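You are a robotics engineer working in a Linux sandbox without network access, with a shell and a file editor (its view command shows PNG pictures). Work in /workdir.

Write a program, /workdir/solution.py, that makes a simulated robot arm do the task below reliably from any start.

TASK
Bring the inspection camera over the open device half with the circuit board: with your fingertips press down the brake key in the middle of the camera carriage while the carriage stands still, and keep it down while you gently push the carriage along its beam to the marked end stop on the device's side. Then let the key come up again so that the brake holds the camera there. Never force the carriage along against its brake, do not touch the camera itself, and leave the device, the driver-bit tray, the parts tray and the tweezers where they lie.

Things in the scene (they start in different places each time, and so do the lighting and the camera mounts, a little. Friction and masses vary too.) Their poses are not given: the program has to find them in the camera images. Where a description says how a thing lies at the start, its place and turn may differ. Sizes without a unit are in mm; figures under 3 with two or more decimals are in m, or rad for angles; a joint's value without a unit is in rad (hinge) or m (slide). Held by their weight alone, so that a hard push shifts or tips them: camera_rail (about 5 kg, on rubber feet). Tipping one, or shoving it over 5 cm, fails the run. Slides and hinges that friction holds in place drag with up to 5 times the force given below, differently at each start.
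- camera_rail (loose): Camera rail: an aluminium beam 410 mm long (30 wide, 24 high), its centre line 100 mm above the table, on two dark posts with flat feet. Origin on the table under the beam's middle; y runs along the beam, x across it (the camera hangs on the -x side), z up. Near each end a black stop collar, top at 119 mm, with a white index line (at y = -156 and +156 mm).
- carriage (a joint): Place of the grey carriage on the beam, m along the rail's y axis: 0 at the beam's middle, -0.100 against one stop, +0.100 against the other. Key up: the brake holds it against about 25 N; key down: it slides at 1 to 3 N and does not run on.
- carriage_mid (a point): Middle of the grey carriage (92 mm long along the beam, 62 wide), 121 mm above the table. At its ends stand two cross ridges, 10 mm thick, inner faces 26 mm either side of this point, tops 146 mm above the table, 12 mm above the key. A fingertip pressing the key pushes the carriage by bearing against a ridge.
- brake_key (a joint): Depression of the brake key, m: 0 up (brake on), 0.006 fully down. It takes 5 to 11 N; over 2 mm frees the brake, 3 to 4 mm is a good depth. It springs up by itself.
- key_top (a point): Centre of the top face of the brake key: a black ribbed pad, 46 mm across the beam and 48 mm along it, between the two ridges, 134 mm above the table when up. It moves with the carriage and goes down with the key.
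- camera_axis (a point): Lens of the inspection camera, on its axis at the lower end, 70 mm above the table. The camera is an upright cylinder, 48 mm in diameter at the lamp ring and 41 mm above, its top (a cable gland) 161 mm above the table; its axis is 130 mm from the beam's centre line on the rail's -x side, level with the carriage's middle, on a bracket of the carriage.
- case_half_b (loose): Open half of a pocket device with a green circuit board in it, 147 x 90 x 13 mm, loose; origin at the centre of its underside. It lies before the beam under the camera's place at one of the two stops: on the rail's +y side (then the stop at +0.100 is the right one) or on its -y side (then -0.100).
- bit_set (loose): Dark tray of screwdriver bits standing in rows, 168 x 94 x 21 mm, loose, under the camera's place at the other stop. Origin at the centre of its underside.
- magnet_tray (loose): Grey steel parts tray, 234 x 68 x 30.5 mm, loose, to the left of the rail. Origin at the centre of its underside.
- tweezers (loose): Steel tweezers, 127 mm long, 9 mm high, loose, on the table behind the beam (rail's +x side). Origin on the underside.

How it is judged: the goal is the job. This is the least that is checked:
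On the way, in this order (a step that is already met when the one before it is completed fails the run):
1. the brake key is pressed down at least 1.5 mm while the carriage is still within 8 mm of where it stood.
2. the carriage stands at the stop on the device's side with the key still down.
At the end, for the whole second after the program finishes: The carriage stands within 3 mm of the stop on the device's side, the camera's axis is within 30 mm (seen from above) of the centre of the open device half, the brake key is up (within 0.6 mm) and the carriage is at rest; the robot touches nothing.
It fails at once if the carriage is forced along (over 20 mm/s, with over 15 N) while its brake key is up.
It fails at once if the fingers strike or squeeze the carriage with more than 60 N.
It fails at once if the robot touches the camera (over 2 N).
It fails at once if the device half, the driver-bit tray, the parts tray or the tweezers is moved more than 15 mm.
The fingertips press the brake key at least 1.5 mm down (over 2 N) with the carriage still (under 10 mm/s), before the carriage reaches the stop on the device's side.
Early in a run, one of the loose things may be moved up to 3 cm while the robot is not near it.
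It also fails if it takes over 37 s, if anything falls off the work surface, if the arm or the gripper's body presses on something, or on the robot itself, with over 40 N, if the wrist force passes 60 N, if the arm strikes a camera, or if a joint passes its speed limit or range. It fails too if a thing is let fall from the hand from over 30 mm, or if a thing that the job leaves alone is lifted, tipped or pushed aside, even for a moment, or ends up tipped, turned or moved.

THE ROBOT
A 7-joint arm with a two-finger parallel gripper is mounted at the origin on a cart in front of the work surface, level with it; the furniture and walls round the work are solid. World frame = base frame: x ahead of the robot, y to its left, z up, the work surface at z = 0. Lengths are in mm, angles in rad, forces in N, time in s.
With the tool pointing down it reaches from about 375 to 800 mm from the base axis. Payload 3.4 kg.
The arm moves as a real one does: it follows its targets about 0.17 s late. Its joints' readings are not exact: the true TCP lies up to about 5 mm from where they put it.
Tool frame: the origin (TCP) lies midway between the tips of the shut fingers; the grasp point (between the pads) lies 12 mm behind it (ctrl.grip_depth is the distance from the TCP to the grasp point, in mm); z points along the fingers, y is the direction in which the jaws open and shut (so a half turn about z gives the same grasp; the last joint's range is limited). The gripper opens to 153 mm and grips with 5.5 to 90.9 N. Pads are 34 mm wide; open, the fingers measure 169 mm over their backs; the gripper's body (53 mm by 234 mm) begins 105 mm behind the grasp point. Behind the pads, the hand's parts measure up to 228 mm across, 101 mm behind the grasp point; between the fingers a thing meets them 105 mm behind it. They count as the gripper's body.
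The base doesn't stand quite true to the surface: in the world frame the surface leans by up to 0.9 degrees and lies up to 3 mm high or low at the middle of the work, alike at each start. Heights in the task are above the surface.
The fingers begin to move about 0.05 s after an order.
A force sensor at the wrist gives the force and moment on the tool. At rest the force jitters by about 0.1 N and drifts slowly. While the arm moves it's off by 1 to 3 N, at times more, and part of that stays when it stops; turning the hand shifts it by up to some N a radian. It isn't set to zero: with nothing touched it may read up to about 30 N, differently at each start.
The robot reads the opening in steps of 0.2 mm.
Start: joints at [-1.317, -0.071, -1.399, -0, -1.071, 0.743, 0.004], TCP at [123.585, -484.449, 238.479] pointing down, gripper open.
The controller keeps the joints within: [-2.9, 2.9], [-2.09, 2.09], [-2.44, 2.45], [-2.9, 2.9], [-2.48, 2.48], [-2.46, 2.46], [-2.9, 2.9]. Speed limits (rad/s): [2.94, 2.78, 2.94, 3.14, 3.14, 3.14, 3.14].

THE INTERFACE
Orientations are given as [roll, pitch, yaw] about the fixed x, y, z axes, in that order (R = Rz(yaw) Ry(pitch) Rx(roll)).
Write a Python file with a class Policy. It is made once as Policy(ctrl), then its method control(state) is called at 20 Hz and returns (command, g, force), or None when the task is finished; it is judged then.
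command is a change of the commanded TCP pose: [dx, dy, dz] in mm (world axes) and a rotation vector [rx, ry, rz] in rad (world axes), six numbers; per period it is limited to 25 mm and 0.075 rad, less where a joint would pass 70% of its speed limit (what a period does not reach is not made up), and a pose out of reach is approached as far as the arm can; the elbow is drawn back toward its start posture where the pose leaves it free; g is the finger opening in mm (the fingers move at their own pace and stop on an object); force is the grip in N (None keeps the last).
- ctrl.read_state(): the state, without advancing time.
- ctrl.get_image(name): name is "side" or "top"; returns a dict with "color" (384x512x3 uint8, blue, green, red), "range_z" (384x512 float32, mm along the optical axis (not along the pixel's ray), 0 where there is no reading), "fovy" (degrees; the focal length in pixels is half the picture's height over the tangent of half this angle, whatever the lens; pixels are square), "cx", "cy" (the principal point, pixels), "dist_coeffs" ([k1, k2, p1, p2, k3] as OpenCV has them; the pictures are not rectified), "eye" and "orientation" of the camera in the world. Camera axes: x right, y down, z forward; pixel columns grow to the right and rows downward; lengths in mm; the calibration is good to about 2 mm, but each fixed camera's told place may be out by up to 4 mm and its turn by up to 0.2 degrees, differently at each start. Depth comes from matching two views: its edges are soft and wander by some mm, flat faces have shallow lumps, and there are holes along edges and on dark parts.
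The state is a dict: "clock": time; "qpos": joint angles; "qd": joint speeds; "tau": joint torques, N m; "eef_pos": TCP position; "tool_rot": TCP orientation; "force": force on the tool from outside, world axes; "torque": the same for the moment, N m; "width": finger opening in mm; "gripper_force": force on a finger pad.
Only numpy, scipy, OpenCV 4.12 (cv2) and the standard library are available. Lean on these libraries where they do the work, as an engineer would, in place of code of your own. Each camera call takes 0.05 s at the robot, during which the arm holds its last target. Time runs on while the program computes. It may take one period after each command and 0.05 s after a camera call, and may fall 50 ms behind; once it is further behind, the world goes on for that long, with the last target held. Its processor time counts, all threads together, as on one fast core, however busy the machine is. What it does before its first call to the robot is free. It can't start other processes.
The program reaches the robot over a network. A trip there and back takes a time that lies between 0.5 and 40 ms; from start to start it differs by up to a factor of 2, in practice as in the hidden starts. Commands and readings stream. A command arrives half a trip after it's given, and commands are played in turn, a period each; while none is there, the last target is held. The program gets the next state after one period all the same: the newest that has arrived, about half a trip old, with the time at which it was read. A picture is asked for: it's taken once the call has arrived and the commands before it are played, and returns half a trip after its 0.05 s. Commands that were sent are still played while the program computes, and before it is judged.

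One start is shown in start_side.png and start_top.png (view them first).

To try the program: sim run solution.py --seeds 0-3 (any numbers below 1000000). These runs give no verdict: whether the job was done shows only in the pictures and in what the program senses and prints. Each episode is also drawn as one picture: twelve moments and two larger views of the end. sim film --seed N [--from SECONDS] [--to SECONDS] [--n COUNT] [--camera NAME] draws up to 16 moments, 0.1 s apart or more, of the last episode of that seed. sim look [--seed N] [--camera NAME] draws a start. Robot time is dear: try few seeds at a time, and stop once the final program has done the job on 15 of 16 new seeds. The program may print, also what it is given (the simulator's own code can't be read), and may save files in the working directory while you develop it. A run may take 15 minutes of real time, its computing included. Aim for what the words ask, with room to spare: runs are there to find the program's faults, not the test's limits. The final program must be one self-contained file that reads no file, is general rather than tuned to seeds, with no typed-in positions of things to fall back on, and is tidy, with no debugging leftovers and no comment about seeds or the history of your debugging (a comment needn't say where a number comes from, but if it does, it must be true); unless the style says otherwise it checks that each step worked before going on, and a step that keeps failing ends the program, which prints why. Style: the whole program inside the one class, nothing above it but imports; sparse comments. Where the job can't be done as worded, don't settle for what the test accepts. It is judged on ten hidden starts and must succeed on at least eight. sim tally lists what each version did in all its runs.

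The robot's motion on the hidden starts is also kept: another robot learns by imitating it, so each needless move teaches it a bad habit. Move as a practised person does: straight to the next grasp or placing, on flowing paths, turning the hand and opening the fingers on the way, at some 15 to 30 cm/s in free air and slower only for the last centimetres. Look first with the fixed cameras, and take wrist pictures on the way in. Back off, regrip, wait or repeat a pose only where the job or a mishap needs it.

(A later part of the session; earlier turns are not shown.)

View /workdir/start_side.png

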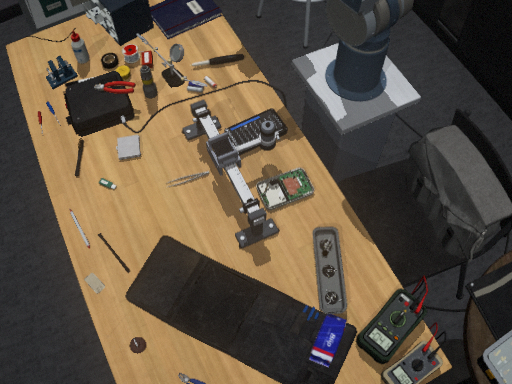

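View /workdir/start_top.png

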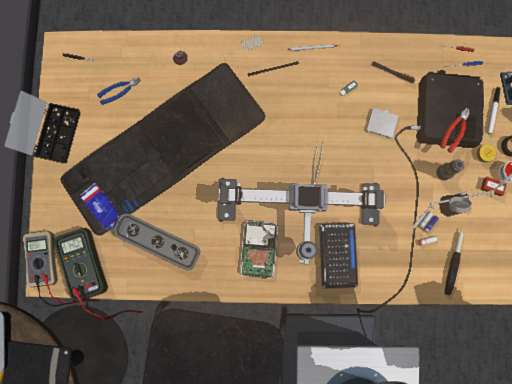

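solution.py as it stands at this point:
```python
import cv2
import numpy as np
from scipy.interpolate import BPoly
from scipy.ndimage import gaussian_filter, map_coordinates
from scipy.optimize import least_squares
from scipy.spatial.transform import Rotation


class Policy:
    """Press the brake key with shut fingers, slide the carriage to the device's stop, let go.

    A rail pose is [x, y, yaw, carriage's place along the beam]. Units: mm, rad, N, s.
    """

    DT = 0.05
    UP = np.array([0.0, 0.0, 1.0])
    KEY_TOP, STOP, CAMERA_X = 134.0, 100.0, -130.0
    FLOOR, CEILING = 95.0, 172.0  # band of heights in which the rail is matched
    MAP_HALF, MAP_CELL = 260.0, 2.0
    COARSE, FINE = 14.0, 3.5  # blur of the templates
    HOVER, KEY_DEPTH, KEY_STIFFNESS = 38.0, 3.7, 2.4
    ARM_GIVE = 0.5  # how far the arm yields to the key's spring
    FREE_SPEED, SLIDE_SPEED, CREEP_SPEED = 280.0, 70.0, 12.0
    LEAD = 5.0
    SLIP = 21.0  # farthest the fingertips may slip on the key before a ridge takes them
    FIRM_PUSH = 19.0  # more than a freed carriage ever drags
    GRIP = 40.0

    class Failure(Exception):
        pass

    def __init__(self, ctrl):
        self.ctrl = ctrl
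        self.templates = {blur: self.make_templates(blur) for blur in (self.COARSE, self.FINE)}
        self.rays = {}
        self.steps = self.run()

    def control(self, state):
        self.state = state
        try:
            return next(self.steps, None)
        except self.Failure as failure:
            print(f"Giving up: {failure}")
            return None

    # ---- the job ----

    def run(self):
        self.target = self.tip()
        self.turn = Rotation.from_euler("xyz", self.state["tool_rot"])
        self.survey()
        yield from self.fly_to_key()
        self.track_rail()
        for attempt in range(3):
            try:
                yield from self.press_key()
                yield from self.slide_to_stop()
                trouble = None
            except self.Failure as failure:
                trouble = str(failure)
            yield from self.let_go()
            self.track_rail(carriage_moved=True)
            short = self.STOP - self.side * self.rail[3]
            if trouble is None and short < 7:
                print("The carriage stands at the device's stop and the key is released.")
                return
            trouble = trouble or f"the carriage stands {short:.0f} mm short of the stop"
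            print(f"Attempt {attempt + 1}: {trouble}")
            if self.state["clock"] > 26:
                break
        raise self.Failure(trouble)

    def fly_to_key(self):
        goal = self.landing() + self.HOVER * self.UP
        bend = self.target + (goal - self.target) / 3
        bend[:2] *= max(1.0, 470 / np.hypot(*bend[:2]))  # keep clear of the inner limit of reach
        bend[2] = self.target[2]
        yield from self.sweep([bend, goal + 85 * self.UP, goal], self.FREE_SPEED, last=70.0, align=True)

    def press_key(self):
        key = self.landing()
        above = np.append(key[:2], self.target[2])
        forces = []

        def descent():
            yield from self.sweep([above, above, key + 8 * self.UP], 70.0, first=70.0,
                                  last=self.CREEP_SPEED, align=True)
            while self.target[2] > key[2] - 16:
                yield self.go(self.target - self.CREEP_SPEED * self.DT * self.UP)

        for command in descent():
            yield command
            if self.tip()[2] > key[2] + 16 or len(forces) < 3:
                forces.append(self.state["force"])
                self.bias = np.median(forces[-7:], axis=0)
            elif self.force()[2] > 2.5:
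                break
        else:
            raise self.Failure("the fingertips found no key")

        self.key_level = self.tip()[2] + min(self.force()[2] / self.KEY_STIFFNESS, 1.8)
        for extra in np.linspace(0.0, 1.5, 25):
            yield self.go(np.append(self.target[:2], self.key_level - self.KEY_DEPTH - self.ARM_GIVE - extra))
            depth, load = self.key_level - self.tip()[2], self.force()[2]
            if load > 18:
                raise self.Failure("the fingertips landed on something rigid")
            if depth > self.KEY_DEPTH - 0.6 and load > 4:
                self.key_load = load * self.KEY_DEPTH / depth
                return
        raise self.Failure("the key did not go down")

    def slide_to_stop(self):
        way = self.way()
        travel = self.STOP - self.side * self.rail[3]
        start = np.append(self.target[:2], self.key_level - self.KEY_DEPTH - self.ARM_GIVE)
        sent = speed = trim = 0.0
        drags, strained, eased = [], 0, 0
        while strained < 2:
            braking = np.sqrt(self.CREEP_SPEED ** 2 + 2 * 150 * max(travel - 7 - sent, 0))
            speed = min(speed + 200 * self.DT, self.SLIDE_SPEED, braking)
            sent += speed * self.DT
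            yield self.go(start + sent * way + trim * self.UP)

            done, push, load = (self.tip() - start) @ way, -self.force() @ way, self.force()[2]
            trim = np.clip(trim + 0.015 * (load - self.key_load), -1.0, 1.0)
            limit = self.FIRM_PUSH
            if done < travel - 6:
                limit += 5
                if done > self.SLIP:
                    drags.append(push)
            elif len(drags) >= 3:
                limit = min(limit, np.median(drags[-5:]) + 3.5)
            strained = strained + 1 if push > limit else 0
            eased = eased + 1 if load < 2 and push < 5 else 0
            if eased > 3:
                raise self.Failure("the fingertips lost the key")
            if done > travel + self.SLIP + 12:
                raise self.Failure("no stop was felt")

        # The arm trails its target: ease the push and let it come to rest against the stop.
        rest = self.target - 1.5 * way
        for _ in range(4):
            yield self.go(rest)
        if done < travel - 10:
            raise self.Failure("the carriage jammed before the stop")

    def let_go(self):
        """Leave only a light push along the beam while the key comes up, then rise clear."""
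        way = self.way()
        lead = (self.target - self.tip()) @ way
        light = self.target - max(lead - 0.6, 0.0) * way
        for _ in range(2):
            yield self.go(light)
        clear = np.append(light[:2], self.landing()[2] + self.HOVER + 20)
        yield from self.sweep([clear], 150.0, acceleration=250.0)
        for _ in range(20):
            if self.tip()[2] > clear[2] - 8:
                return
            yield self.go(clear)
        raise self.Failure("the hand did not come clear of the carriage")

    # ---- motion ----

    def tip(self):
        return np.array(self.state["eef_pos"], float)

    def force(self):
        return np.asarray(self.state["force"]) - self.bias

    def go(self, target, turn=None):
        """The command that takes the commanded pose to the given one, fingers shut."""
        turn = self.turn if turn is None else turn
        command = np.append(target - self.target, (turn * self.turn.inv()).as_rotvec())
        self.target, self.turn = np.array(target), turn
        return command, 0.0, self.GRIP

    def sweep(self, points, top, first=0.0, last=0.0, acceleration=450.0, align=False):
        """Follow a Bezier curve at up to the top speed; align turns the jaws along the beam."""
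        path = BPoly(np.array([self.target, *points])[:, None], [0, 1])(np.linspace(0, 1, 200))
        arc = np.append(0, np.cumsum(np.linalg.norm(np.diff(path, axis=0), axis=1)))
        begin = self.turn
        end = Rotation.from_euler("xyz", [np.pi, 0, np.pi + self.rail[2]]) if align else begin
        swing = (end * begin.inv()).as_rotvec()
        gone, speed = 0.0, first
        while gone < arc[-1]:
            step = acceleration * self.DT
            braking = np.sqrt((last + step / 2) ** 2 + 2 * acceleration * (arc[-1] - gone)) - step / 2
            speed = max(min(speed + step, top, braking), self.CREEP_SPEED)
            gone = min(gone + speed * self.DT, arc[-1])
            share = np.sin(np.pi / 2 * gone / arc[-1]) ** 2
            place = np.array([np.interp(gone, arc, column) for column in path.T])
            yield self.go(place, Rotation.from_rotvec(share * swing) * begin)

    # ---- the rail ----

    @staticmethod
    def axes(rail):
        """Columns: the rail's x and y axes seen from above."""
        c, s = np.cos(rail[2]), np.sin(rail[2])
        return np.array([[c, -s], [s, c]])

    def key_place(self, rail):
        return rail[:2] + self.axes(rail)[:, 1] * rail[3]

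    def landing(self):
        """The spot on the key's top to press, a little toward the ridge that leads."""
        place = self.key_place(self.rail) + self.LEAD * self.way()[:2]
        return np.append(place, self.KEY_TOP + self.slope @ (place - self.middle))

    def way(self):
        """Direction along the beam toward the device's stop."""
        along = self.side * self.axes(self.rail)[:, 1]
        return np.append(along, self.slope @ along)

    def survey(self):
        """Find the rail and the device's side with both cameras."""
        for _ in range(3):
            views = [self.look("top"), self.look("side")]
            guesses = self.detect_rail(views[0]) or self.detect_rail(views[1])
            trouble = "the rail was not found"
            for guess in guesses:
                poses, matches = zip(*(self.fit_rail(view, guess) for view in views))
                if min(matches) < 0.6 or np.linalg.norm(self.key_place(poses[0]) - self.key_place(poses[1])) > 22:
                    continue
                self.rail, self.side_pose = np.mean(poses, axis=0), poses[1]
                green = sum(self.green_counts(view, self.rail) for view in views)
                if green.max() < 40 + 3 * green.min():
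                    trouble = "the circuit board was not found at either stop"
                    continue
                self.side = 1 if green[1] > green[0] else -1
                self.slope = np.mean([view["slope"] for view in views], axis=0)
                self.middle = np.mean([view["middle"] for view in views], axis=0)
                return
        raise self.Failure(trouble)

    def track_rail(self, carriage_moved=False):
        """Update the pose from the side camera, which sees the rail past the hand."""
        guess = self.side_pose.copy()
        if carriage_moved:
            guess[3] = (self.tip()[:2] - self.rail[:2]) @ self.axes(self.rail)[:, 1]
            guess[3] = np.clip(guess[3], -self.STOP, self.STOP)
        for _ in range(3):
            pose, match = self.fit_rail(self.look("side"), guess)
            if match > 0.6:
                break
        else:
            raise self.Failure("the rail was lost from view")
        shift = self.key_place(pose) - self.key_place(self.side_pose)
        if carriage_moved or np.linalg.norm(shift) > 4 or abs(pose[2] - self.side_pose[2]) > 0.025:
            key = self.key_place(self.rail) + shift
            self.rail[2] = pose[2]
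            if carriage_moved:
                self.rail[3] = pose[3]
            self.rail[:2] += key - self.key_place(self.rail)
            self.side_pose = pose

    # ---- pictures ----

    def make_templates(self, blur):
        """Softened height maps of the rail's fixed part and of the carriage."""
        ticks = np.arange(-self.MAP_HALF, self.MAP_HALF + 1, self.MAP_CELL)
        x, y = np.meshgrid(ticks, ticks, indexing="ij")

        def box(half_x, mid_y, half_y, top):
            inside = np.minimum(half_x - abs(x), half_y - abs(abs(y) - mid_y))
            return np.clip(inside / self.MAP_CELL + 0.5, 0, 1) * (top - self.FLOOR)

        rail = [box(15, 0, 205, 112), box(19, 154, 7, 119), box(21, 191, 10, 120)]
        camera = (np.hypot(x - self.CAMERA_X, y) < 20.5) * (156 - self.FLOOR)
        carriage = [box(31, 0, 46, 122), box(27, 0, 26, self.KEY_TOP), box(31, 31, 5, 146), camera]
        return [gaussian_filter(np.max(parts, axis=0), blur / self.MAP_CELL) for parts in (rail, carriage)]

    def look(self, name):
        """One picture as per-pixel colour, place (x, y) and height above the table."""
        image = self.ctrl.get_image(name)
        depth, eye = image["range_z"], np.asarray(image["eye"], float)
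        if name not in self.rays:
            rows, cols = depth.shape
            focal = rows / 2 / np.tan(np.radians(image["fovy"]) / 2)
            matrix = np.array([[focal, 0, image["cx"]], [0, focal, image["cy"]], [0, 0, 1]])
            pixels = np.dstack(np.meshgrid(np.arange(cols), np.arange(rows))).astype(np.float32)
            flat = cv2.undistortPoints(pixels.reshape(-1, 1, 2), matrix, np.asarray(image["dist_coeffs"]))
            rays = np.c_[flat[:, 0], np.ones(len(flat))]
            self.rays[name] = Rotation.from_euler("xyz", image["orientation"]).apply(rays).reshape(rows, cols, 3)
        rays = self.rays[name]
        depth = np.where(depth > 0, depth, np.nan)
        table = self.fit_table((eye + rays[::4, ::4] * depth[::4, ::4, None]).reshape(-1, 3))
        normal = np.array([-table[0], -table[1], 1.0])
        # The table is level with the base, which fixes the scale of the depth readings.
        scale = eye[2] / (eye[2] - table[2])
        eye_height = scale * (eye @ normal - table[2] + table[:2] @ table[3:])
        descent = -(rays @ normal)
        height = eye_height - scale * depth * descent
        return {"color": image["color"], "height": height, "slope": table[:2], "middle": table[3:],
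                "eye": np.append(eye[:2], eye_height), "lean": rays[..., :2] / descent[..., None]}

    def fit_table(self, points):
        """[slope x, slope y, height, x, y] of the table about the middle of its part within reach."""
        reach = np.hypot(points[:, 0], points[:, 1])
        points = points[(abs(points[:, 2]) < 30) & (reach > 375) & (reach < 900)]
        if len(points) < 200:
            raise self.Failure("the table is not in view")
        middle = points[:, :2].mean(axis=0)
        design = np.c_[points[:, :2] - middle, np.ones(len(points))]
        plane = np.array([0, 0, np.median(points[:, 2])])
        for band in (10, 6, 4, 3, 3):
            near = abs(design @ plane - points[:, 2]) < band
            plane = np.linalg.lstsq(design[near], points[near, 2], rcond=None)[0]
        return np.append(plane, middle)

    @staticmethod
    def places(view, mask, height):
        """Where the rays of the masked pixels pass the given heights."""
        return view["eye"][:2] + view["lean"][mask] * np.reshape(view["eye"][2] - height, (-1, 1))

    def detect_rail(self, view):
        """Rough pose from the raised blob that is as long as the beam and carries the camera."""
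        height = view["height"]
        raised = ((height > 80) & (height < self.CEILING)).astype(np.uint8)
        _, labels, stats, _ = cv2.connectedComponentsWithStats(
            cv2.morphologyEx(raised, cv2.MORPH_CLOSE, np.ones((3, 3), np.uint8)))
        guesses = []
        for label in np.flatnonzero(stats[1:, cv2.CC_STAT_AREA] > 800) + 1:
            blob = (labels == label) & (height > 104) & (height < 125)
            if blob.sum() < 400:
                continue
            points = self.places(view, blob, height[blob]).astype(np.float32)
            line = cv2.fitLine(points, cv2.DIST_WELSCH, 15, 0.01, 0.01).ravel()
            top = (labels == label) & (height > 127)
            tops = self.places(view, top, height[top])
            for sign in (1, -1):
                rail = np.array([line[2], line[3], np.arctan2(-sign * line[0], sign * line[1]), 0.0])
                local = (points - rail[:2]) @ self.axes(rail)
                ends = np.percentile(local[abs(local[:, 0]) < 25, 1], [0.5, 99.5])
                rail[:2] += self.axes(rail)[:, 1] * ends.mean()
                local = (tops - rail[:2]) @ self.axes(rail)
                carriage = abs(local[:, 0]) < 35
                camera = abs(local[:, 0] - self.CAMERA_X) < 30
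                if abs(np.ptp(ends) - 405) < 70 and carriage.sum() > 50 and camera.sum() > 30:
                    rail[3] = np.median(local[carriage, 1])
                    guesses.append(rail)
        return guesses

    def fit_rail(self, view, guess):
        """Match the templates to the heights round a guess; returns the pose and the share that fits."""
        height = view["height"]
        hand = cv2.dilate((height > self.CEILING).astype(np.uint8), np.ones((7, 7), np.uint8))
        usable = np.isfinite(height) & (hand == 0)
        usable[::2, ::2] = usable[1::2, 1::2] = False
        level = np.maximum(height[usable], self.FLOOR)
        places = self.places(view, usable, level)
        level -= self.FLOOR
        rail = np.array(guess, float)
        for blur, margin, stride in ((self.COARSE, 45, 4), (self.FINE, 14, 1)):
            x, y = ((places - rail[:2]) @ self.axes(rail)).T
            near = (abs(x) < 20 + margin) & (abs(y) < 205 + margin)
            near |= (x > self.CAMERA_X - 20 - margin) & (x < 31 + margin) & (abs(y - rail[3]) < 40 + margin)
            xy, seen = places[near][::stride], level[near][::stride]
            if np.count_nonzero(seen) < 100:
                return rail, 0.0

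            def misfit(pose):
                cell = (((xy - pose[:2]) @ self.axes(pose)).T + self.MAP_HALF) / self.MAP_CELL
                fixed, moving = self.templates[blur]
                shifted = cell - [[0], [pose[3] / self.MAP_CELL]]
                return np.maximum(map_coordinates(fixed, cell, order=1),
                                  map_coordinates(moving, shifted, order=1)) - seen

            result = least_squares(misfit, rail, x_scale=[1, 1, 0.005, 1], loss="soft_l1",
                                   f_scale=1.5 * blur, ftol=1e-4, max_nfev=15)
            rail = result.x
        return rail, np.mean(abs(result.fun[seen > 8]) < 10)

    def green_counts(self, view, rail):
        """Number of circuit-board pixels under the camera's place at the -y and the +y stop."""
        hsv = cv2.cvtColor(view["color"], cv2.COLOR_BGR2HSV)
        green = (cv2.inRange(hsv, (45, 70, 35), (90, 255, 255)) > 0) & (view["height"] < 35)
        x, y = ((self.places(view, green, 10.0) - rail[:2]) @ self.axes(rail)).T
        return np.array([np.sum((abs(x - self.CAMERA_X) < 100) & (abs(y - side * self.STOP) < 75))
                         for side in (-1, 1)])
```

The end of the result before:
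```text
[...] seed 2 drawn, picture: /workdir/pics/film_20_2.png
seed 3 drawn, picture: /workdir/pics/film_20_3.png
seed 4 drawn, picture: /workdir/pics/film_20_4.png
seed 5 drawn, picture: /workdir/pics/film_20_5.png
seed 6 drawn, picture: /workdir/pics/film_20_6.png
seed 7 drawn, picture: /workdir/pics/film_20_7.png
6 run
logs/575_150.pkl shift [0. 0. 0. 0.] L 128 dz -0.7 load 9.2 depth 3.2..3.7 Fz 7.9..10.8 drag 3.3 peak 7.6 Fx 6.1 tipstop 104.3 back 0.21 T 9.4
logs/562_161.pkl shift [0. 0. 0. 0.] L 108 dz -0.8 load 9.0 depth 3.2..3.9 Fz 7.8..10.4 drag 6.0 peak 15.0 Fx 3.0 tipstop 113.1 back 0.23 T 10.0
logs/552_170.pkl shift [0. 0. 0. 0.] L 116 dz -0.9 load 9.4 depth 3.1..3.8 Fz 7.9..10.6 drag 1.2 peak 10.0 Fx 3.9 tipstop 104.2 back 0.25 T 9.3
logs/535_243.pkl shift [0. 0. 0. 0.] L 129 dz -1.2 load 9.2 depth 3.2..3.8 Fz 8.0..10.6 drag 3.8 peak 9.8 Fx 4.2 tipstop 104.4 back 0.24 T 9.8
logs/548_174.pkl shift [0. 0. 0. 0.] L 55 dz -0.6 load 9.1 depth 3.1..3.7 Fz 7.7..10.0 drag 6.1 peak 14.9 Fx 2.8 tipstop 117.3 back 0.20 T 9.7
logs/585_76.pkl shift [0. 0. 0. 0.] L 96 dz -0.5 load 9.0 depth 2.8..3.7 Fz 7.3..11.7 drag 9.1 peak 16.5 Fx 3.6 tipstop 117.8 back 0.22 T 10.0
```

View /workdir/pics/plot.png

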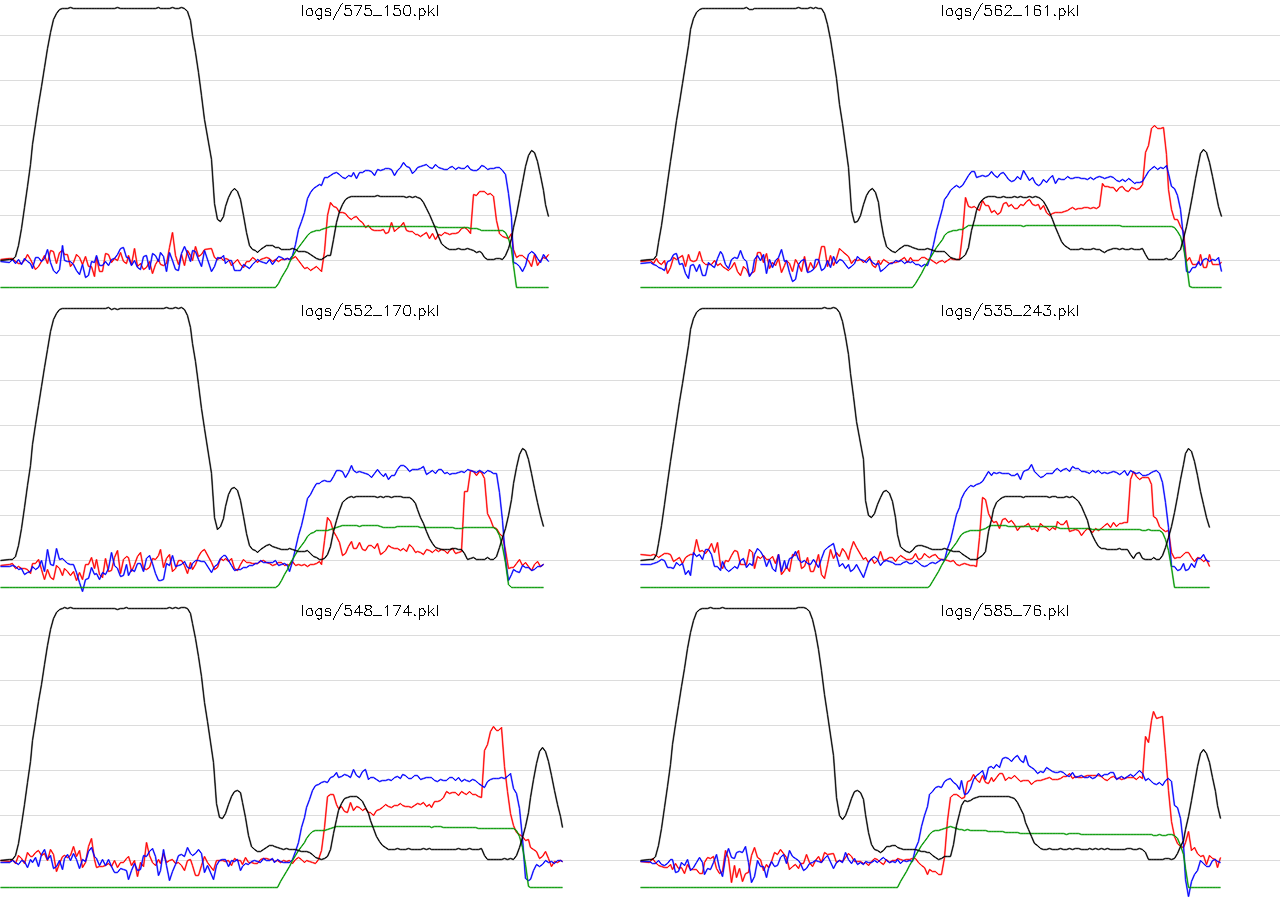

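```bash
cd /workdir; python3 - <<'E'
s=open('solution.py').read()
def rep(a,b):
    global s
    assert a in s,a
    s=s.replace(a,b)
rep("-1.0, 1.0)","-1.0, 0.3)")
rep("drags, strained, eased = [], 0, 0","trail, drags, strained, eased = [0.0] * 3, [], 0, 0")
i=s.index("            limit = self.FIRM_PUSH"); j=s.index("            eased = eased")
s=s[:i]+"""            trail.append(done)
            if done < travel - 6:
                blocked = push > self.FIRM_PUSH + 5
                if done > self.SLIP:
                    drags.append(push)
            else:
                stalled = np.diff(trail[-4:]).min() < 0.5 * self.CREEP_SPEED * self.DT
                stiffer = len(drags) >= 3 and push > np.median(drags[-5:]) + 3.5
                blocked = push > self.FIRM_PUSH or (stalled and stiffer)
            strained = strained + 1 if blocked else 0
"""+s[j:]
i=s.index("        if carriage_moved or np.linalg.norm(shift)"); j=s.index("    # ---- pictures")
s=s[:i]+"""        if carriage_moved:
            self.rail[3] += shift @ self.axes(self.rail)[:, 1]
            self.side_pose = pose
        elif np.linalg.norm(shift) > 5 or abs(pose[2] - self.side_pose[2]) > 0.03:
            key = self.key_place(self.rail) + shift
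            self.rail[2] = pose[2]
            self.rail[:2] += key - self.key_place(self.rail)
            self.side_pose = pose

"""+s[j:]
rep("short < 7","short < 6")
rep("    LEAD = 5.0\n","    LEAD = 5.0  # offset of the fingertips from the key's middle\n")
open('solution.py','w').write(s)
E
cat solution.py devtail.py > dev.py
cat dev.py - > inj1.py <<'E'
_Q=Policy
class Policy(_Q):
    def survey(s):
        super().survey(); d=np.array([20,-23,.08,0]); s.rail+=d; s.side_pose=s.side_pose+d
E
cat dev.py - > inj2.py <<'E'
_Q=Policy
class Policy(_Q):
    n=0
    def press_key(s):
        s.n+=1; s.LEAD=24. if s.n==1 else 5.
        yield from super().press_key()
E
sim run inj1.py --seeds 8; sim run inj2.py --seeds 9; python3 an.py 2
```

View /workdir/pics/plot.png

```text
seed 8: ran (12.55 s)
  peaks (forces smoothed over 0.04 s; joint_speed as a share of its limit): {'wrist_N': 21.71, 'joint_speed': 0.23}
  printed:
    The carriage stands at the device's stop and the key is released.
    /workdir/logs/521_223.pkl side 1
    [523.8 226.8   9.4 -26.2] key [528.1 201. ] 0.90
    [518.3 220.5   9.4 -27.2] key [522.8 193.6] 0.89
    [519.4 220.6   9.3 -26.3] key [523.7 194.7] 0.85
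    [518.4 220.    9.9 102.3] key [500.9 320.8] 0.93
seed 8 drawn, picture: /workdir/pics/film_21_8.png
1 run
seed 9: ran (14.32 s)
  peaks (forces smoothed over 0.04 s; joint_speed as a share of its limit): {'wrist_N': 30.25, 'joint_speed': 0.24}
  printed:
    Attempt 1: the fingertips landed on something rigid
    The carriage stands at the device's stop and the key is released.
    /workdir/logs/541_234.pkl side 1
    [544.9 231.8   3.8 -33.9] key [547.2 197.9] 0.91
    [537.1 237.6   4.6 -33.9] key [539.9 203.8] 0.83
    [536.6 236.3   5.1 -31.4] key [539.4 205.1] 0.85
    [537.4 237.3   4.5 -32.2] key [540.  205.2] 0.88
    [536.9 236.4   5.3 100.5] key [527.6 336.5] 0.93
seed 9 drawn, picture: /workdir/pics/film_22_9.png
1 run
logs/521_223.pkl shift [ 1.   1.1 -0.1  0. ] L 127 dz -0.6 load 8.9 depth 3.1..4.2 Fz 7.2..11.1 drag 9.2 peak 19.3 Fx 3.0 tipstop 119.0 back 0.11 T 11.2
logs/541_234.pkl shift [0. 0. 0. 0.] L 134 dz -0.6 load 8.8 depth 3.2..4.4 Fz 7.4..10.8 drag 8.5 peak 16.4 Fx 3.3 tipstop 114.0 back 0.21 T 12.9
```

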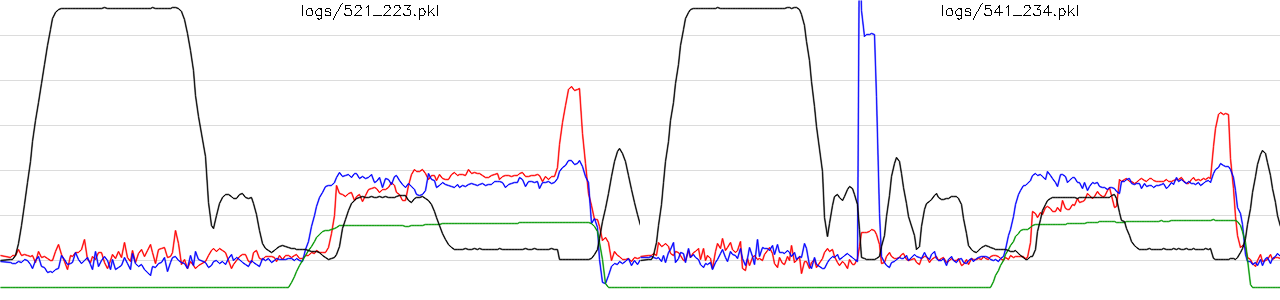

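```bash
cd /workdir; python3 - <<'E'
s=open('solution.py').read()
def rep(a,b):
    global s
    assert a in s,a
    s=s.replace(a,b)
rep("    LEAD = 5.0  # offset of the fingertips from the key's middle\n","")
rep("        self.rays = {}\n","        self.rays = {}\n        self.lead = 5.0  # offset of the fingertips from the key's middle; none on a retry\n")
rep("self.LEAD","self.lead")
rep("""            if self.state["clock"] > 26""","""            self.lead = 0.0
            if self.state["clock"] > 26""")
rep("""        lead = (self.target - self.tip()) @ way
        light = self.target - max(lead - 0.6""","""        ahead = (self.target - self.tip()) @ way
        light = self.target - max(ahead - 0.6""")
rep("""print("The carriage stands at the device's stop and the key is released.")""",
"""print(f"Done: stop felt at {self.stop_push:.0f} N, carriage seen at {self.rail[3]:+.0f} mm.")""")
rep("""        if done < travel - 10:""","""        self.stop_push = -self.force() @ way
        if done < travel - 10:""")
open('solution.py','w').write(s)
E
sed -n 1,255p solution.py; sim run solution.py --seeds 100-107
```

```text
import cv2
import numpy as np
from scipy.interpolate import BPoly
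from scipy.ndimage import gaussian_filter, map_coordinates
from scipy.optimize import least_squares
from scipy.spatial.transform import Rotation


class Policy:
    """Press the brake key with shut fingers, slide the carriage to the device's stop, let go.

    A rail pose is [x, y, yaw, carriage's place along the beam]. Units: mm, rad, N, s.
    """

    DT = 0.05
    UP = np.array([0.0, 0.0, 1.0])
    KEY_TOP, STOP, CAMERA_X = 134.0, 100.0, -130.0
    FLOOR, CEILING = 95.0, 172.0  # band of heights in which the rail is matched
    MAP_HALF, MAP_CELL = 260.0, 2.0
    COARSE, FINE = 14.0, 3.5  # blur of the templates
    HOVER, KEY_DEPTH, KEY_STIFFNESS = 38.0, 3.7, 2.4
    ARM_GIVE = 0.5  # how far the arm yields to the key's spring
    FREE_SPEED, SLIDE_SPEED, CREEP_SPEED = 280.0, 70.0, 12.0
    SLIP = 21.0  # farthest the fingertips may slip on the key before a ridge takes them
    FIRM_PUSH = 19.0  # more than a freed carriage ever drags
    GRIP = 40.0

    class Failure(Exception):
        pass

    def __init__(self, ctrl):
        self.ctrl = ctrl
        self.templates = {blur: self.make_templates(blur) for blur in (self.COARSE, self.FINE)}
        self.rays = {}
        self.lead = 5.0  # offset of the fingertips from the key's middle; none on a retry
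        self.steps = self.run()

    def control(self, state):
        self.state = state
        try:
            return next(self.steps, None)
        except self.Failure as failure:
            print(f"Giving up: {failure}")
            return None

    # ---- the job ----

    def run(self):
        self.target = self.tip()
        self.turn = Rotation.from_euler("xyz", self.state["tool_rot"])
        self.survey()
        yield from self.fly_to_key()
        self.track_rail()
        for attempt in range(3):
            try:
                yield from self.press_key()
                yield from self.slide_to_stop()
                trouble = None
            except self.Failure as failure:
                trouble = str(failure)
            yield from self.let_go()
            self.track_rail(carriage_moved=True)
            short = self.STOP - self.side * self.rail[3]
            if trouble is None and short < 6:
                print(f"Done: stop felt at {self.stop_push:.0f} N, carriage seen at {self.rail[3]:+.0f} mm.")
                return
            trouble = trouble or f"the carriage stands {short:.0f} mm short of the stop"
            print(f"Attempt {attempt + 1}: {trouble}")
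            self.lead = 0.0
            if self.state["clock"] > 26:
                break
        raise self.Failure(trouble)

    def fly_to_key(self):
        goal = self.landing() + self.HOVER * self.UP
        bend = self.target + (goal - self.target) / 3
        bend[:2] *= max(1.0, 470 / np.hypot(*bend[:2]))  # keep clear of the inner limit of reach
        bend[2] = self.target[2]
        yield from self.sweep([bend, goal + 85 * self.UP, goal], self.FREE_SPEED, last=70.0, align=True)

    def press_key(self):
        key = self.landing()
        above = np.append(key[:2], self.target[2])
        forces = []

        def descent():
            yield from self.sweep([above, above, key + 8 * self.UP], 70.0, first=70.0,
                                  last=self.CREEP_SPEED, align=True)
            while self.target[2] > key[2] - 16:
                yield self.go(self.target - self.CREEP_SPEED * self.DT * self.UP)

        for command in descent():
            yield command
            if self.tip()[2] > key[2] + 16 or len(forces) < 3:
                forces.append(self.state["force"])
                self.bias = np.median(forces[-7:], axis=0)
            elif self.force()[2] > 2.5:
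                break
        else:
            raise self.Failure("the fingertips found no key")

        self.key_level = self.tip()[2] + min(self.force()[2] / self.KEY_STIFFNESS, 1.8)
        for extra in np.linspace(0.0, 1.5, 25):
            yield self.go(np.append(self.target[:2], self.key_level - self.KEY_DEPTH - self.ARM_GIVE - extra))
            depth, load = self.key_level - self.tip()[2], self.force()[2]
            if load > 18:
                raise self.Failure("the fingertips landed on something rigid")
            if depth > self.KEY_DEPTH - 0.6 and load > 4:
                self.key_load = load * self.KEY_DEPTH / depth
                return
        raise self.Failure("the key did not go down")

    def slide_to_stop(self):
        way = self.way()
        travel = self.STOP - self.side * self.rail[3]
        start = np.append(self.target[:2], self.key_level - self.KEY_DEPTH - self.ARM_GIVE)
        sent = speed = trim = 0.0
        trail, drags, strained, eased = [0.0] * 3, [], 0, 0
        while strained < 2:
            braking = np.sqrt(self.CREEP_SPEED ** 2 + 2 * 150 * max(travel - 7 - sent, 0))
            speed = min(speed + 200 * self.DT, self.SLIDE_SPEED, braking)
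            sent += speed * self.DT
            yield self.go(start + sent * way + trim * self.UP)

            done, push, load = (self.tip() - start) @ way, -self.force() @ way, self.force()[2]
            trim = np.clip(trim + 0.015 * (load - self.key_load), -1.0, 0.3)
            trail.append(done)
            if done < travel - 6:
                blocked = push > self.FIRM_PUSH + 5
                if done > self.SLIP:
                    drags.append(push)
            else:
                stalled = np.diff(trail[-4:]).min() < 0.5 * self.CREEP_SPEED * self.DT
                stiffer = len(drags) >= 3 and push > np.median(drags[-5:]) + 3.5
                blocked = push > self.FIRM_PUSH or (stalled and stiffer)
            strained = strained + 1 if blocked else 0
            eased = eased + 1 if load < 2 and push < 5 else 0
            if eased > 3:
                raise self.Failure("the fingertips lost the key")
            if done > travel + self.SLIP + 12:
                raise self.Failure("no stop was felt")

        # The arm trails its target: ease the push and let it come to rest against the stop.
        rest = self.target - 1.5 * way
        for _ in range(4):
            yield self.go(rest)
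        self.stop_push = -self.force() @ way
        if done < travel - 10:
            raise self.Failure("the carriage jammed before the stop")

    def let_go(self):
        """Leave only a light push along the beam while the key comes up, then rise clear."""
        way = self.way()
        ahead = (self.target - self.tip()) @ way
        light = self.target - max(ahead - 0.6, 0.0) * way
        for _ in range(2):
            yield self.go(light)
        clear = np.append(light[:2], self.landing()[2] + self.HOVER + 20)
        yield from self.sweep([clear], 150.0, acceleration=250.0)
        for _ in range(20):
            if self.tip()[2] > clear[2] - 8:
                return
            yield self.go(clear)
        raise self.Failure("the hand did not come clear of the carriage")

    # ---- motion ----

    def tip(self):
        return np.array(self.state["eef_pos"], float)

    def force(self):
        return np.asarray(self.state["force"]) - self.bias

    def go(self, target, turn=None):
        """The command that takes the commanded pose to the given one, fingers shut."""
        turn = self.turn if turn is None else turn
        command = np.append(target - self.target, (turn * self.turn.inv()).as_rotvec())
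        self.target, self.turn = np.array(target), turn
        return command, 0.0, self.GRIP

    def sweep(self, points, top, first=0.0, last=0.0, acceleration=450.0, align=False):
        """Follow a Bezier curve at up to the top speed; align turns the jaws along the beam."""
        path = BPoly(np.array([self.target, *points])[:, None], [0, 1])(np.linspace(0, 1, 200))
        arc = np.append(0, np.cumsum(np.linalg.norm(np.diff(path, axis=0), axis=1)))
        begin = self.turn
        end = Rotation.from_euler("xyz", [np.pi, 0, np.pi + self.rail[2]]) if align else begin
        swing = (end * begin.inv()).as_rotvec()
        gone, speed = 0.0, first
        while gone < arc[-1]:
            step = acceleration * self.DT
            braking = np.sqrt((last + step / 2) ** 2 + 2 * acceleration * (arc[-1] - gone)) - step / 2
            speed = max(min(speed + step, top, braking), self.CREEP_SPEED)
            gone = min(gone + speed * self.DT, arc[-1])
            share = np.sin(np.pi / 2 * gone / arc[-1]) ** 2
            place = np.array([np.interp(gone, arc, column) for column in path.T])
            yield self.go(place, Rotation.from_rotvec(share * swing) * begin)

    # ---- the rail ----

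    @staticmethod
    def axes(rail):
        """Columns: the rail's x and y axes seen from above."""
        c, s = np.cos(rail[2]), np.sin(rail[2])
        return np.array([[c, -s], [s, c]])

    def key_place(self, rail):
        return rail[:2] + self.axes(rail)[:, 1] * rail[3]

    def landing(self):
        """The spot on the key's top to press, a little toward the ridge that leads."""
        place = self.key_place(self.rail) + self.lead * self.way()[:2]
        return np.append(place, self.KEY_TOP + self.slope @ (place - self.middle))

    def way(self):
        """Direction along the beam toward the device's stop."""
        along = self.side * self.axes(self.rail)[:, 1]
        return np.append(along, self.slope @ along)

    def survey(self):
        """Find the rail and the device's side with both cameras."""
        for _ in range(3):
            views = [self.look("top"), self.look("side")]
            guesses = self.detect_rail(views[0]) or self.detect_rail(views[1])
            trouble = "the rail was not found"
            for guess in guesses:
                poses, matches = zip(*(self.fit_rail(view, guess) for view in views))
                if min(matches) < 0.6 or np.linalg.norm(self.key_place(poses[0]) - self.key_place(poses[1])) > 22:
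                    continue
                self.rail, self.side_pose = np.mean(poses, axis=0), poses[1]
                green = sum(self.green_counts(view, self.rail) for view in views)
                if green.max() < 40 + 3 * green.min():
                    trouble = "the circuit board was not found at either stop"
                    continue
                self.side = 1 if green[1] > green[0] else -1
                self.slope = np.mean([view["slope"] for view in views], axis=0)
                self.middle = np.mean([view["middle"] for view in views], axis=0)
                return
        raise self.Failure(trouble)

    def track_rail(self, carriage_moved=False):
        """Update the pose from the side camera, which sees the rail past the hand."""
        guess = self.side_pose.copy()
        if carriage_moved:
            guess[3] = (self.tip()[:2] - self.rail[:2]) @ self.axes(self.rail)[:, 1]
            guess[3] = np.clip(guess[3], -self.STOP, self.STOP)
        for _ in range(3):
            pose, match = self.fit_rail(self.look("side"), guess)
            if match > 0.6:
                break
        else:
            raise self.Failure("the rail was lost from view")
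        shift = self.key_place(pose) - self.key_place(self.side_pose)
        if carriage_moved:
            self.rail[3] += shift @ self.axes(self.rail)[:, 1]
            self.side_pose = pose
seed 100: ran (11.55 s)
  peaks (forces smoothed over 0.04 s; joint_speed as a share of its limit): {'wrist_N': 19.48, 'joint_speed': 0.23}
  printed:
    Done: stop felt at 15 N, carriage seen at +102 mm.
seed 101: ran (10.63 s)
  peaks (forces smoothed over 0.04 s; joint_speed as a share of its limit): {'wrist_N': 18.06, 'joint_speed': 0.23}
  printed:
    Done: stop felt at 14 N, carriage seen at -100 mm.
seed 102: ran (10.76 s)
  peaks (forces smoothed over 0.04 s; joint_speed as a share of its limit): {'wrist_N': 13.75, 'joint_speed': 0.22}
  printed:
    Done: stop felt at 9 N, carriage seen at -99 mm.
seed 103: ran (10.5 s)
  peaks (forces smoothed over 0.04 s; joint_speed as a share of its limit): {'wrist_N': 20.84, 'joint_speed': 0.23}
  printed:
    Done: stop felt at 18 N, carriage seen at +100 mm.
seed 104: ran (11.4 s)
  peaks (forces smoothed over 0.04 s; joint_speed as a share of its limit): {'wrist_N': 18.39, 'joint_speed': 0.24}
  printed:
    Done: stop felt at 15 N, carriage seen at +102 mm.
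seed 105: ran (10.15 s)
  peaks (forces smoothed over 0.04 s; joint_speed as a share of its limit): {'wrist_N': 13.57, 'joint_speed': 0.23}
  printed:
    Done: stop felt at 9 N, carriage seen at -100 mm.
seed 106: ran (12.04 s)
  peaks (forces smoothed over 0.04 s; joint_speed as a share of its limit): {'wrist_N': 20.85, 'joint_speed': 0.23}
  printed:
    Done: stop felt at 18 N, carriage seen at +105 mm.
seed 107: ran (9.84 s)
  peaks (forces smoothed over 0.04 s; joint_speed as a share of its limit): {'wrist_N': 12.35, 'joint_speed': 0.23}
  printed:
    Done: stop felt at 7 N, carriage seen at +99 mm.
seed 100 drawn, picture: /workdir/pics/film_30_100.png
seed 101 drawn, picture: /workdir/pics/film_30_101.png
seed 102 drawn, picture: /workdir/pics/film_30_102.png
seed 103 drawn, picture: /workdir/pics/film_30_103.png
seed 104 drawn, picture: /workdir/pics/film_30_104.png
seed 105 drawn, picture: /workdir/pics/film_30_105.png
seed 106 drawn, picture: /workdir/pics/film_30_106.png
seed 107 drawn, picture: /workdir/pics/film_30_107.png
8 run
```

```bash
cd /workdir; sim run solution.py --seeds 108-115 | grep -v drawn; python3 - <<'E'
import cv2,glob,numpy as np
T=[]
for s in range(100,116):
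    im=cv2.imread(sorted(glob.glob(f'pics/film_*_{s}.png'))[-1])
    a=im[675+100:675+350,200:560]; b=im[675+70:675+320,720:980]
    t=np.hstack([a,b]).copy(); cv2.putText(t,str(s),(5,20),0,.7,(0,255,255),2);T.append(t)
T+= [T[0]*0]*2
cv2.imwrite('pics/ends.png',np.vstack([np.hstack(T[i:i+3]) for i in range(0,18,3)]))
E
sim tally
```

View /workdir/pics/ends.png

View /workdir/pics/film_30_106.png

```text
seed 108: ran (9.61 s)
  peaks (forces smoothed over 0.04 s; joint_speed as a share of its limit): {'wrist_N': 13.35, 'joint_speed': 0.22}
  printed:
    Done: stop felt at 9 N, carriage seen at -100 mm.
seed 109: ran (10.95 s)
  peaks (forces smoothed over 0.04 s; joint_speed as a share of its limit): {'wrist_N': 13.1, 'joint_speed': 0.23}
  printed:
    Done: stop felt at 9 N, carriage seen at +101 mm.
seed 110: ran (11.81 s)
  peaks (forces smoothed over 0.04 s; joint_speed as a share of its limit): {'wrist_N': 20.48, 'joint_speed': 0.24}
  printed:
    Done: stop felt at 17 N, carriage seen at +102 mm.
seed 111: ran (11.75 s)
  peaks (forces smoothed over 0.04 s; joint_speed as a share of its limit): {'wrist_N': 19.22, 'joint_speed': 0.24}
  printed:
    Done: stop felt at 15 N, carriage seen at +98 mm.
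seed 112: ran (11.18 s)
  peaks (forces smoothed over 0.04 s; joint_speed as a share of its limit): {'wrist_N': 17.9, 'joint_speed': 0.24}
  printed:
    Done: stop felt at 15 N, carriage seen at +102 mm.
seed 113: ran (9.75 s)
  peaks (forces smoothed over 0.04 s; joint_speed as a share of its limit): {'wrist_N': 13.69, 'joint_speed': 0.23}
  printed:
    Done: stop felt at 8 N, carriage seen at -103 mm.
seed 114: ran (11.93 s)
  peaks (forces smoothed over 0.04 s; joint_speed as a share of its limit): {'wrist_N': 20.37, 'joint_speed': 0.23}
  printed:
    Done: stop felt at 17 N, carriage seen at +101 mm.
seed 115: ran (10.8 s)
  peaks (forces smoothed over 0.04 s; joint_speed as a share of its limit): {'wrist_N': 19.98, 'joint_speed': 0.22}
  printed:
    Done: stop felt at 16 N, carriage seen at -100 mm.
8 run
version 1, cap.py: 8 runs, on seeds 0-7; peak wrist force 0 N, highest fall 0 mm, largest shift of a thing to be left alone 0 mm
version 2, ex.py: 1 runs, on seeds 0; peak wrist force 29 N, highest fall 0 mm, largest shift of a thing to be left alone 0 mm
version 3, dev.py: 4 runs, on seeds 1-4; peak wrist force 8 N, highest fall 0 mm, largest shift of a thing to be left alone 0 mm
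version 4, dev.py: 1 runs, on seeds 1; peak wrist force 19 N, highest fall 0 mm, largest shift of a thing to be left alone 0 mm
version 5, dev.py: 6 runs, on seeds 2-7; peak wrist force 18 N, highest fall 0 mm, largest shift of a thing to be left alone 0 mm
version 6, inj1.py: 1 runs, on seeds 8; peak wrist force 22 N, highest fall 0 mm, largest shift of a thing to be left alone 0 mm
version 7, inj2.py: 1 runs, on seeds 9; peak wrist force 30 N, highest fall 0 mm, largest shift of a thing to be left alone 0 mm
version 8, solution.py as it stands: 16 runs, on seeds 100-115; peak wrist force 21 N, highest fall 0 mm, largest shift of a thing to be left alone 0 mm
```

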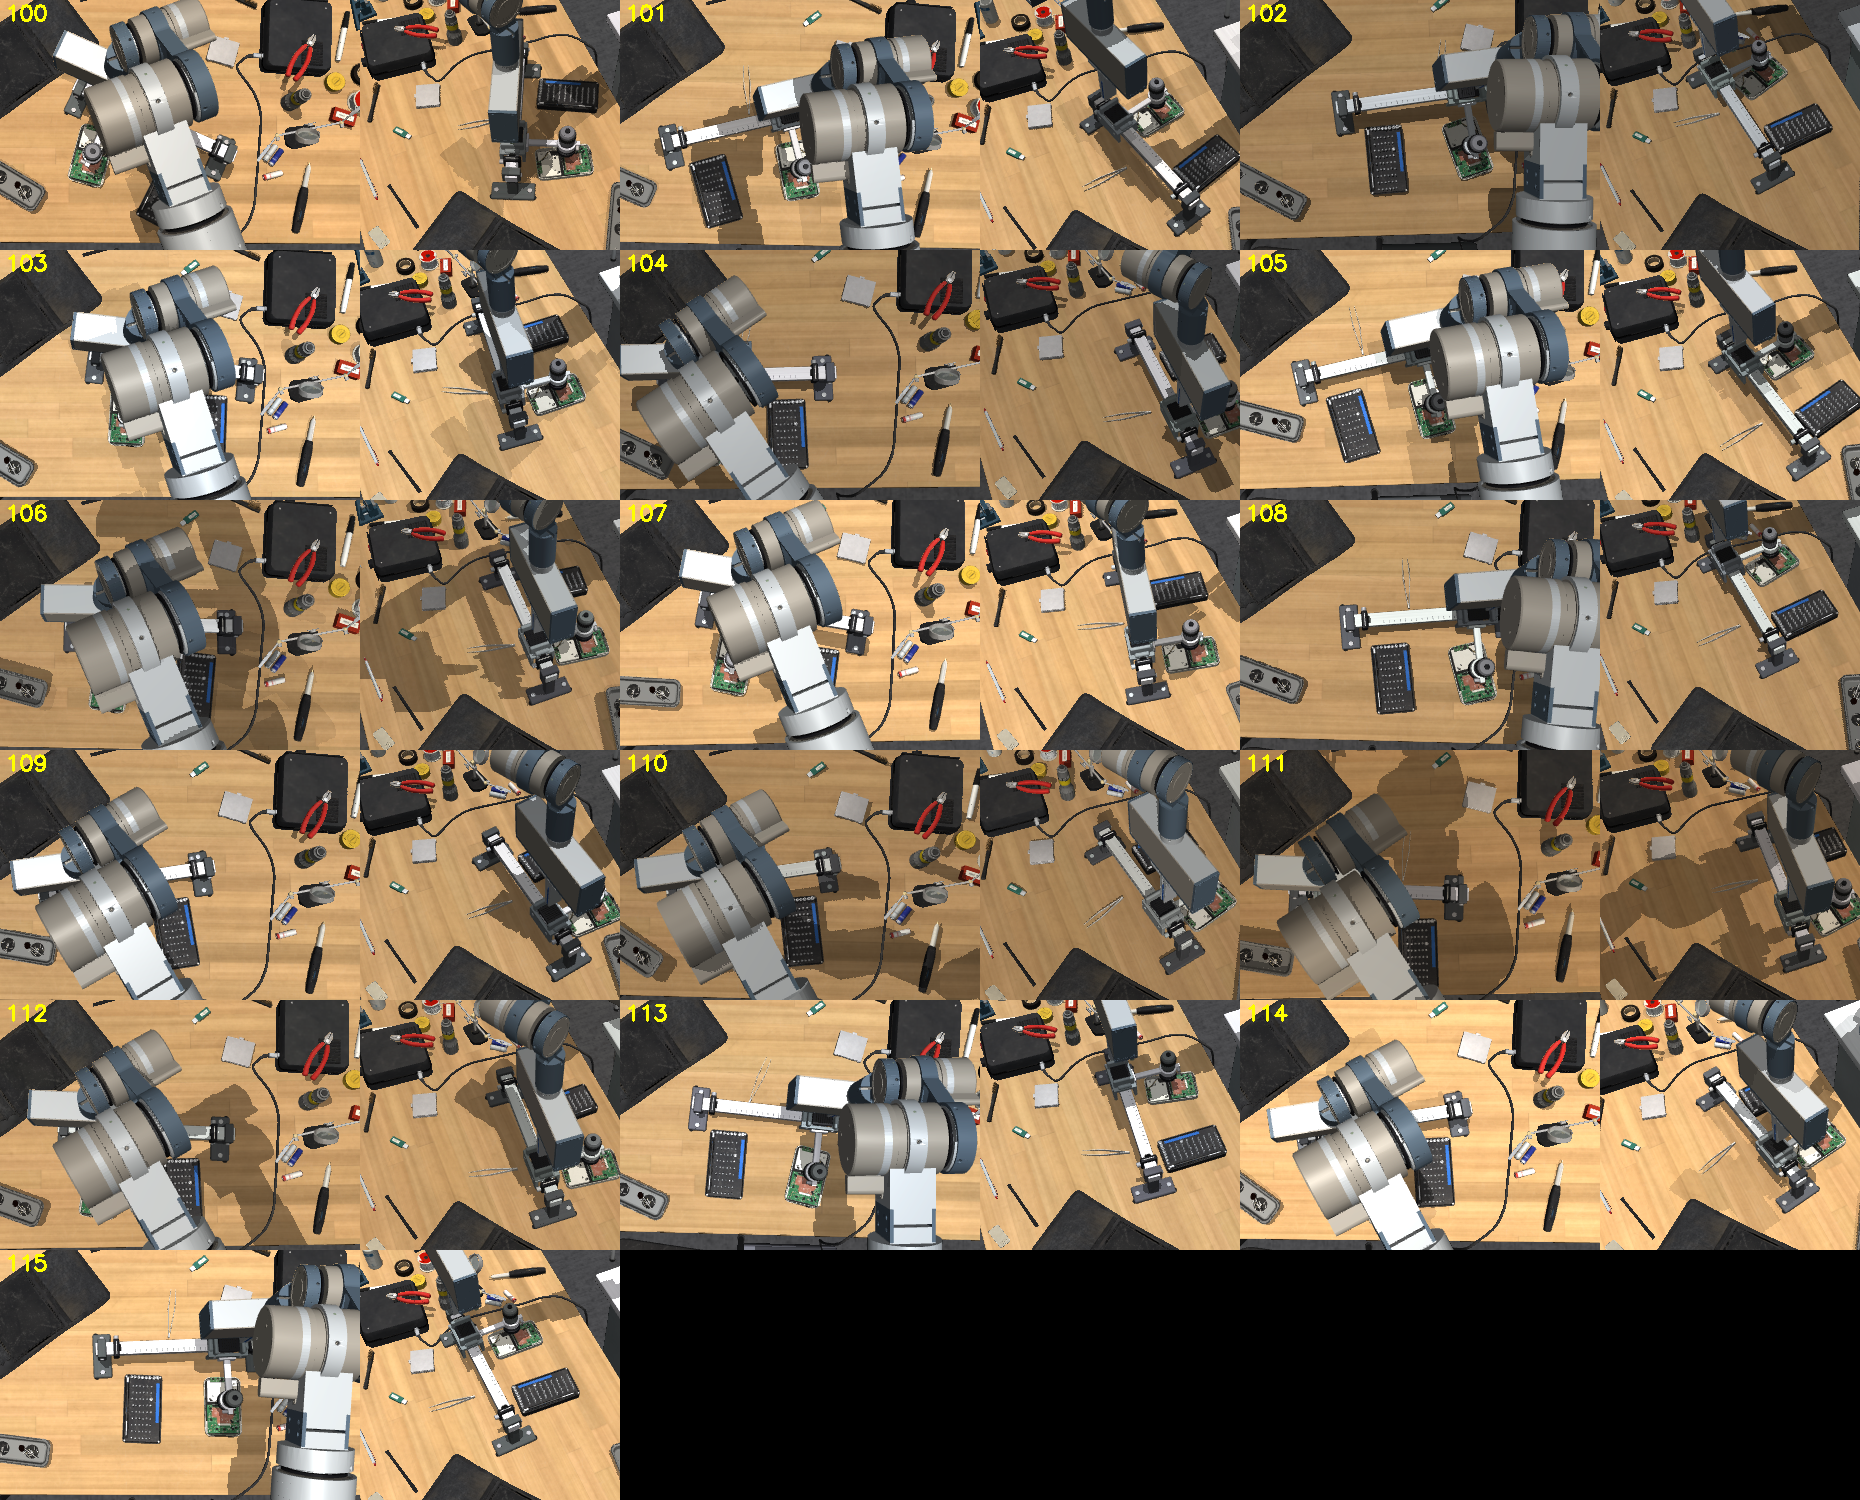

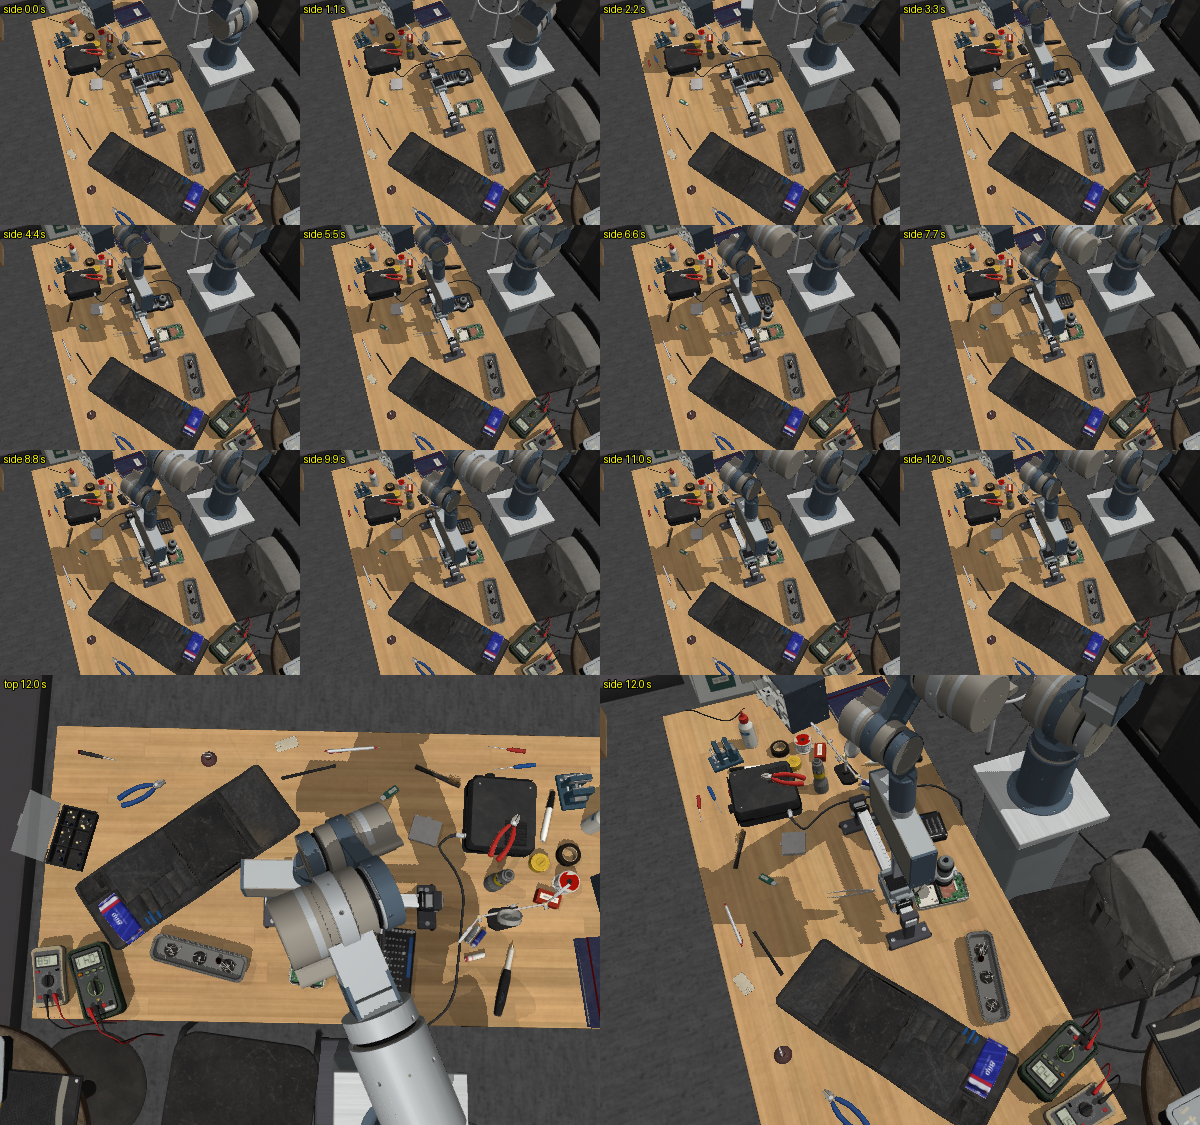

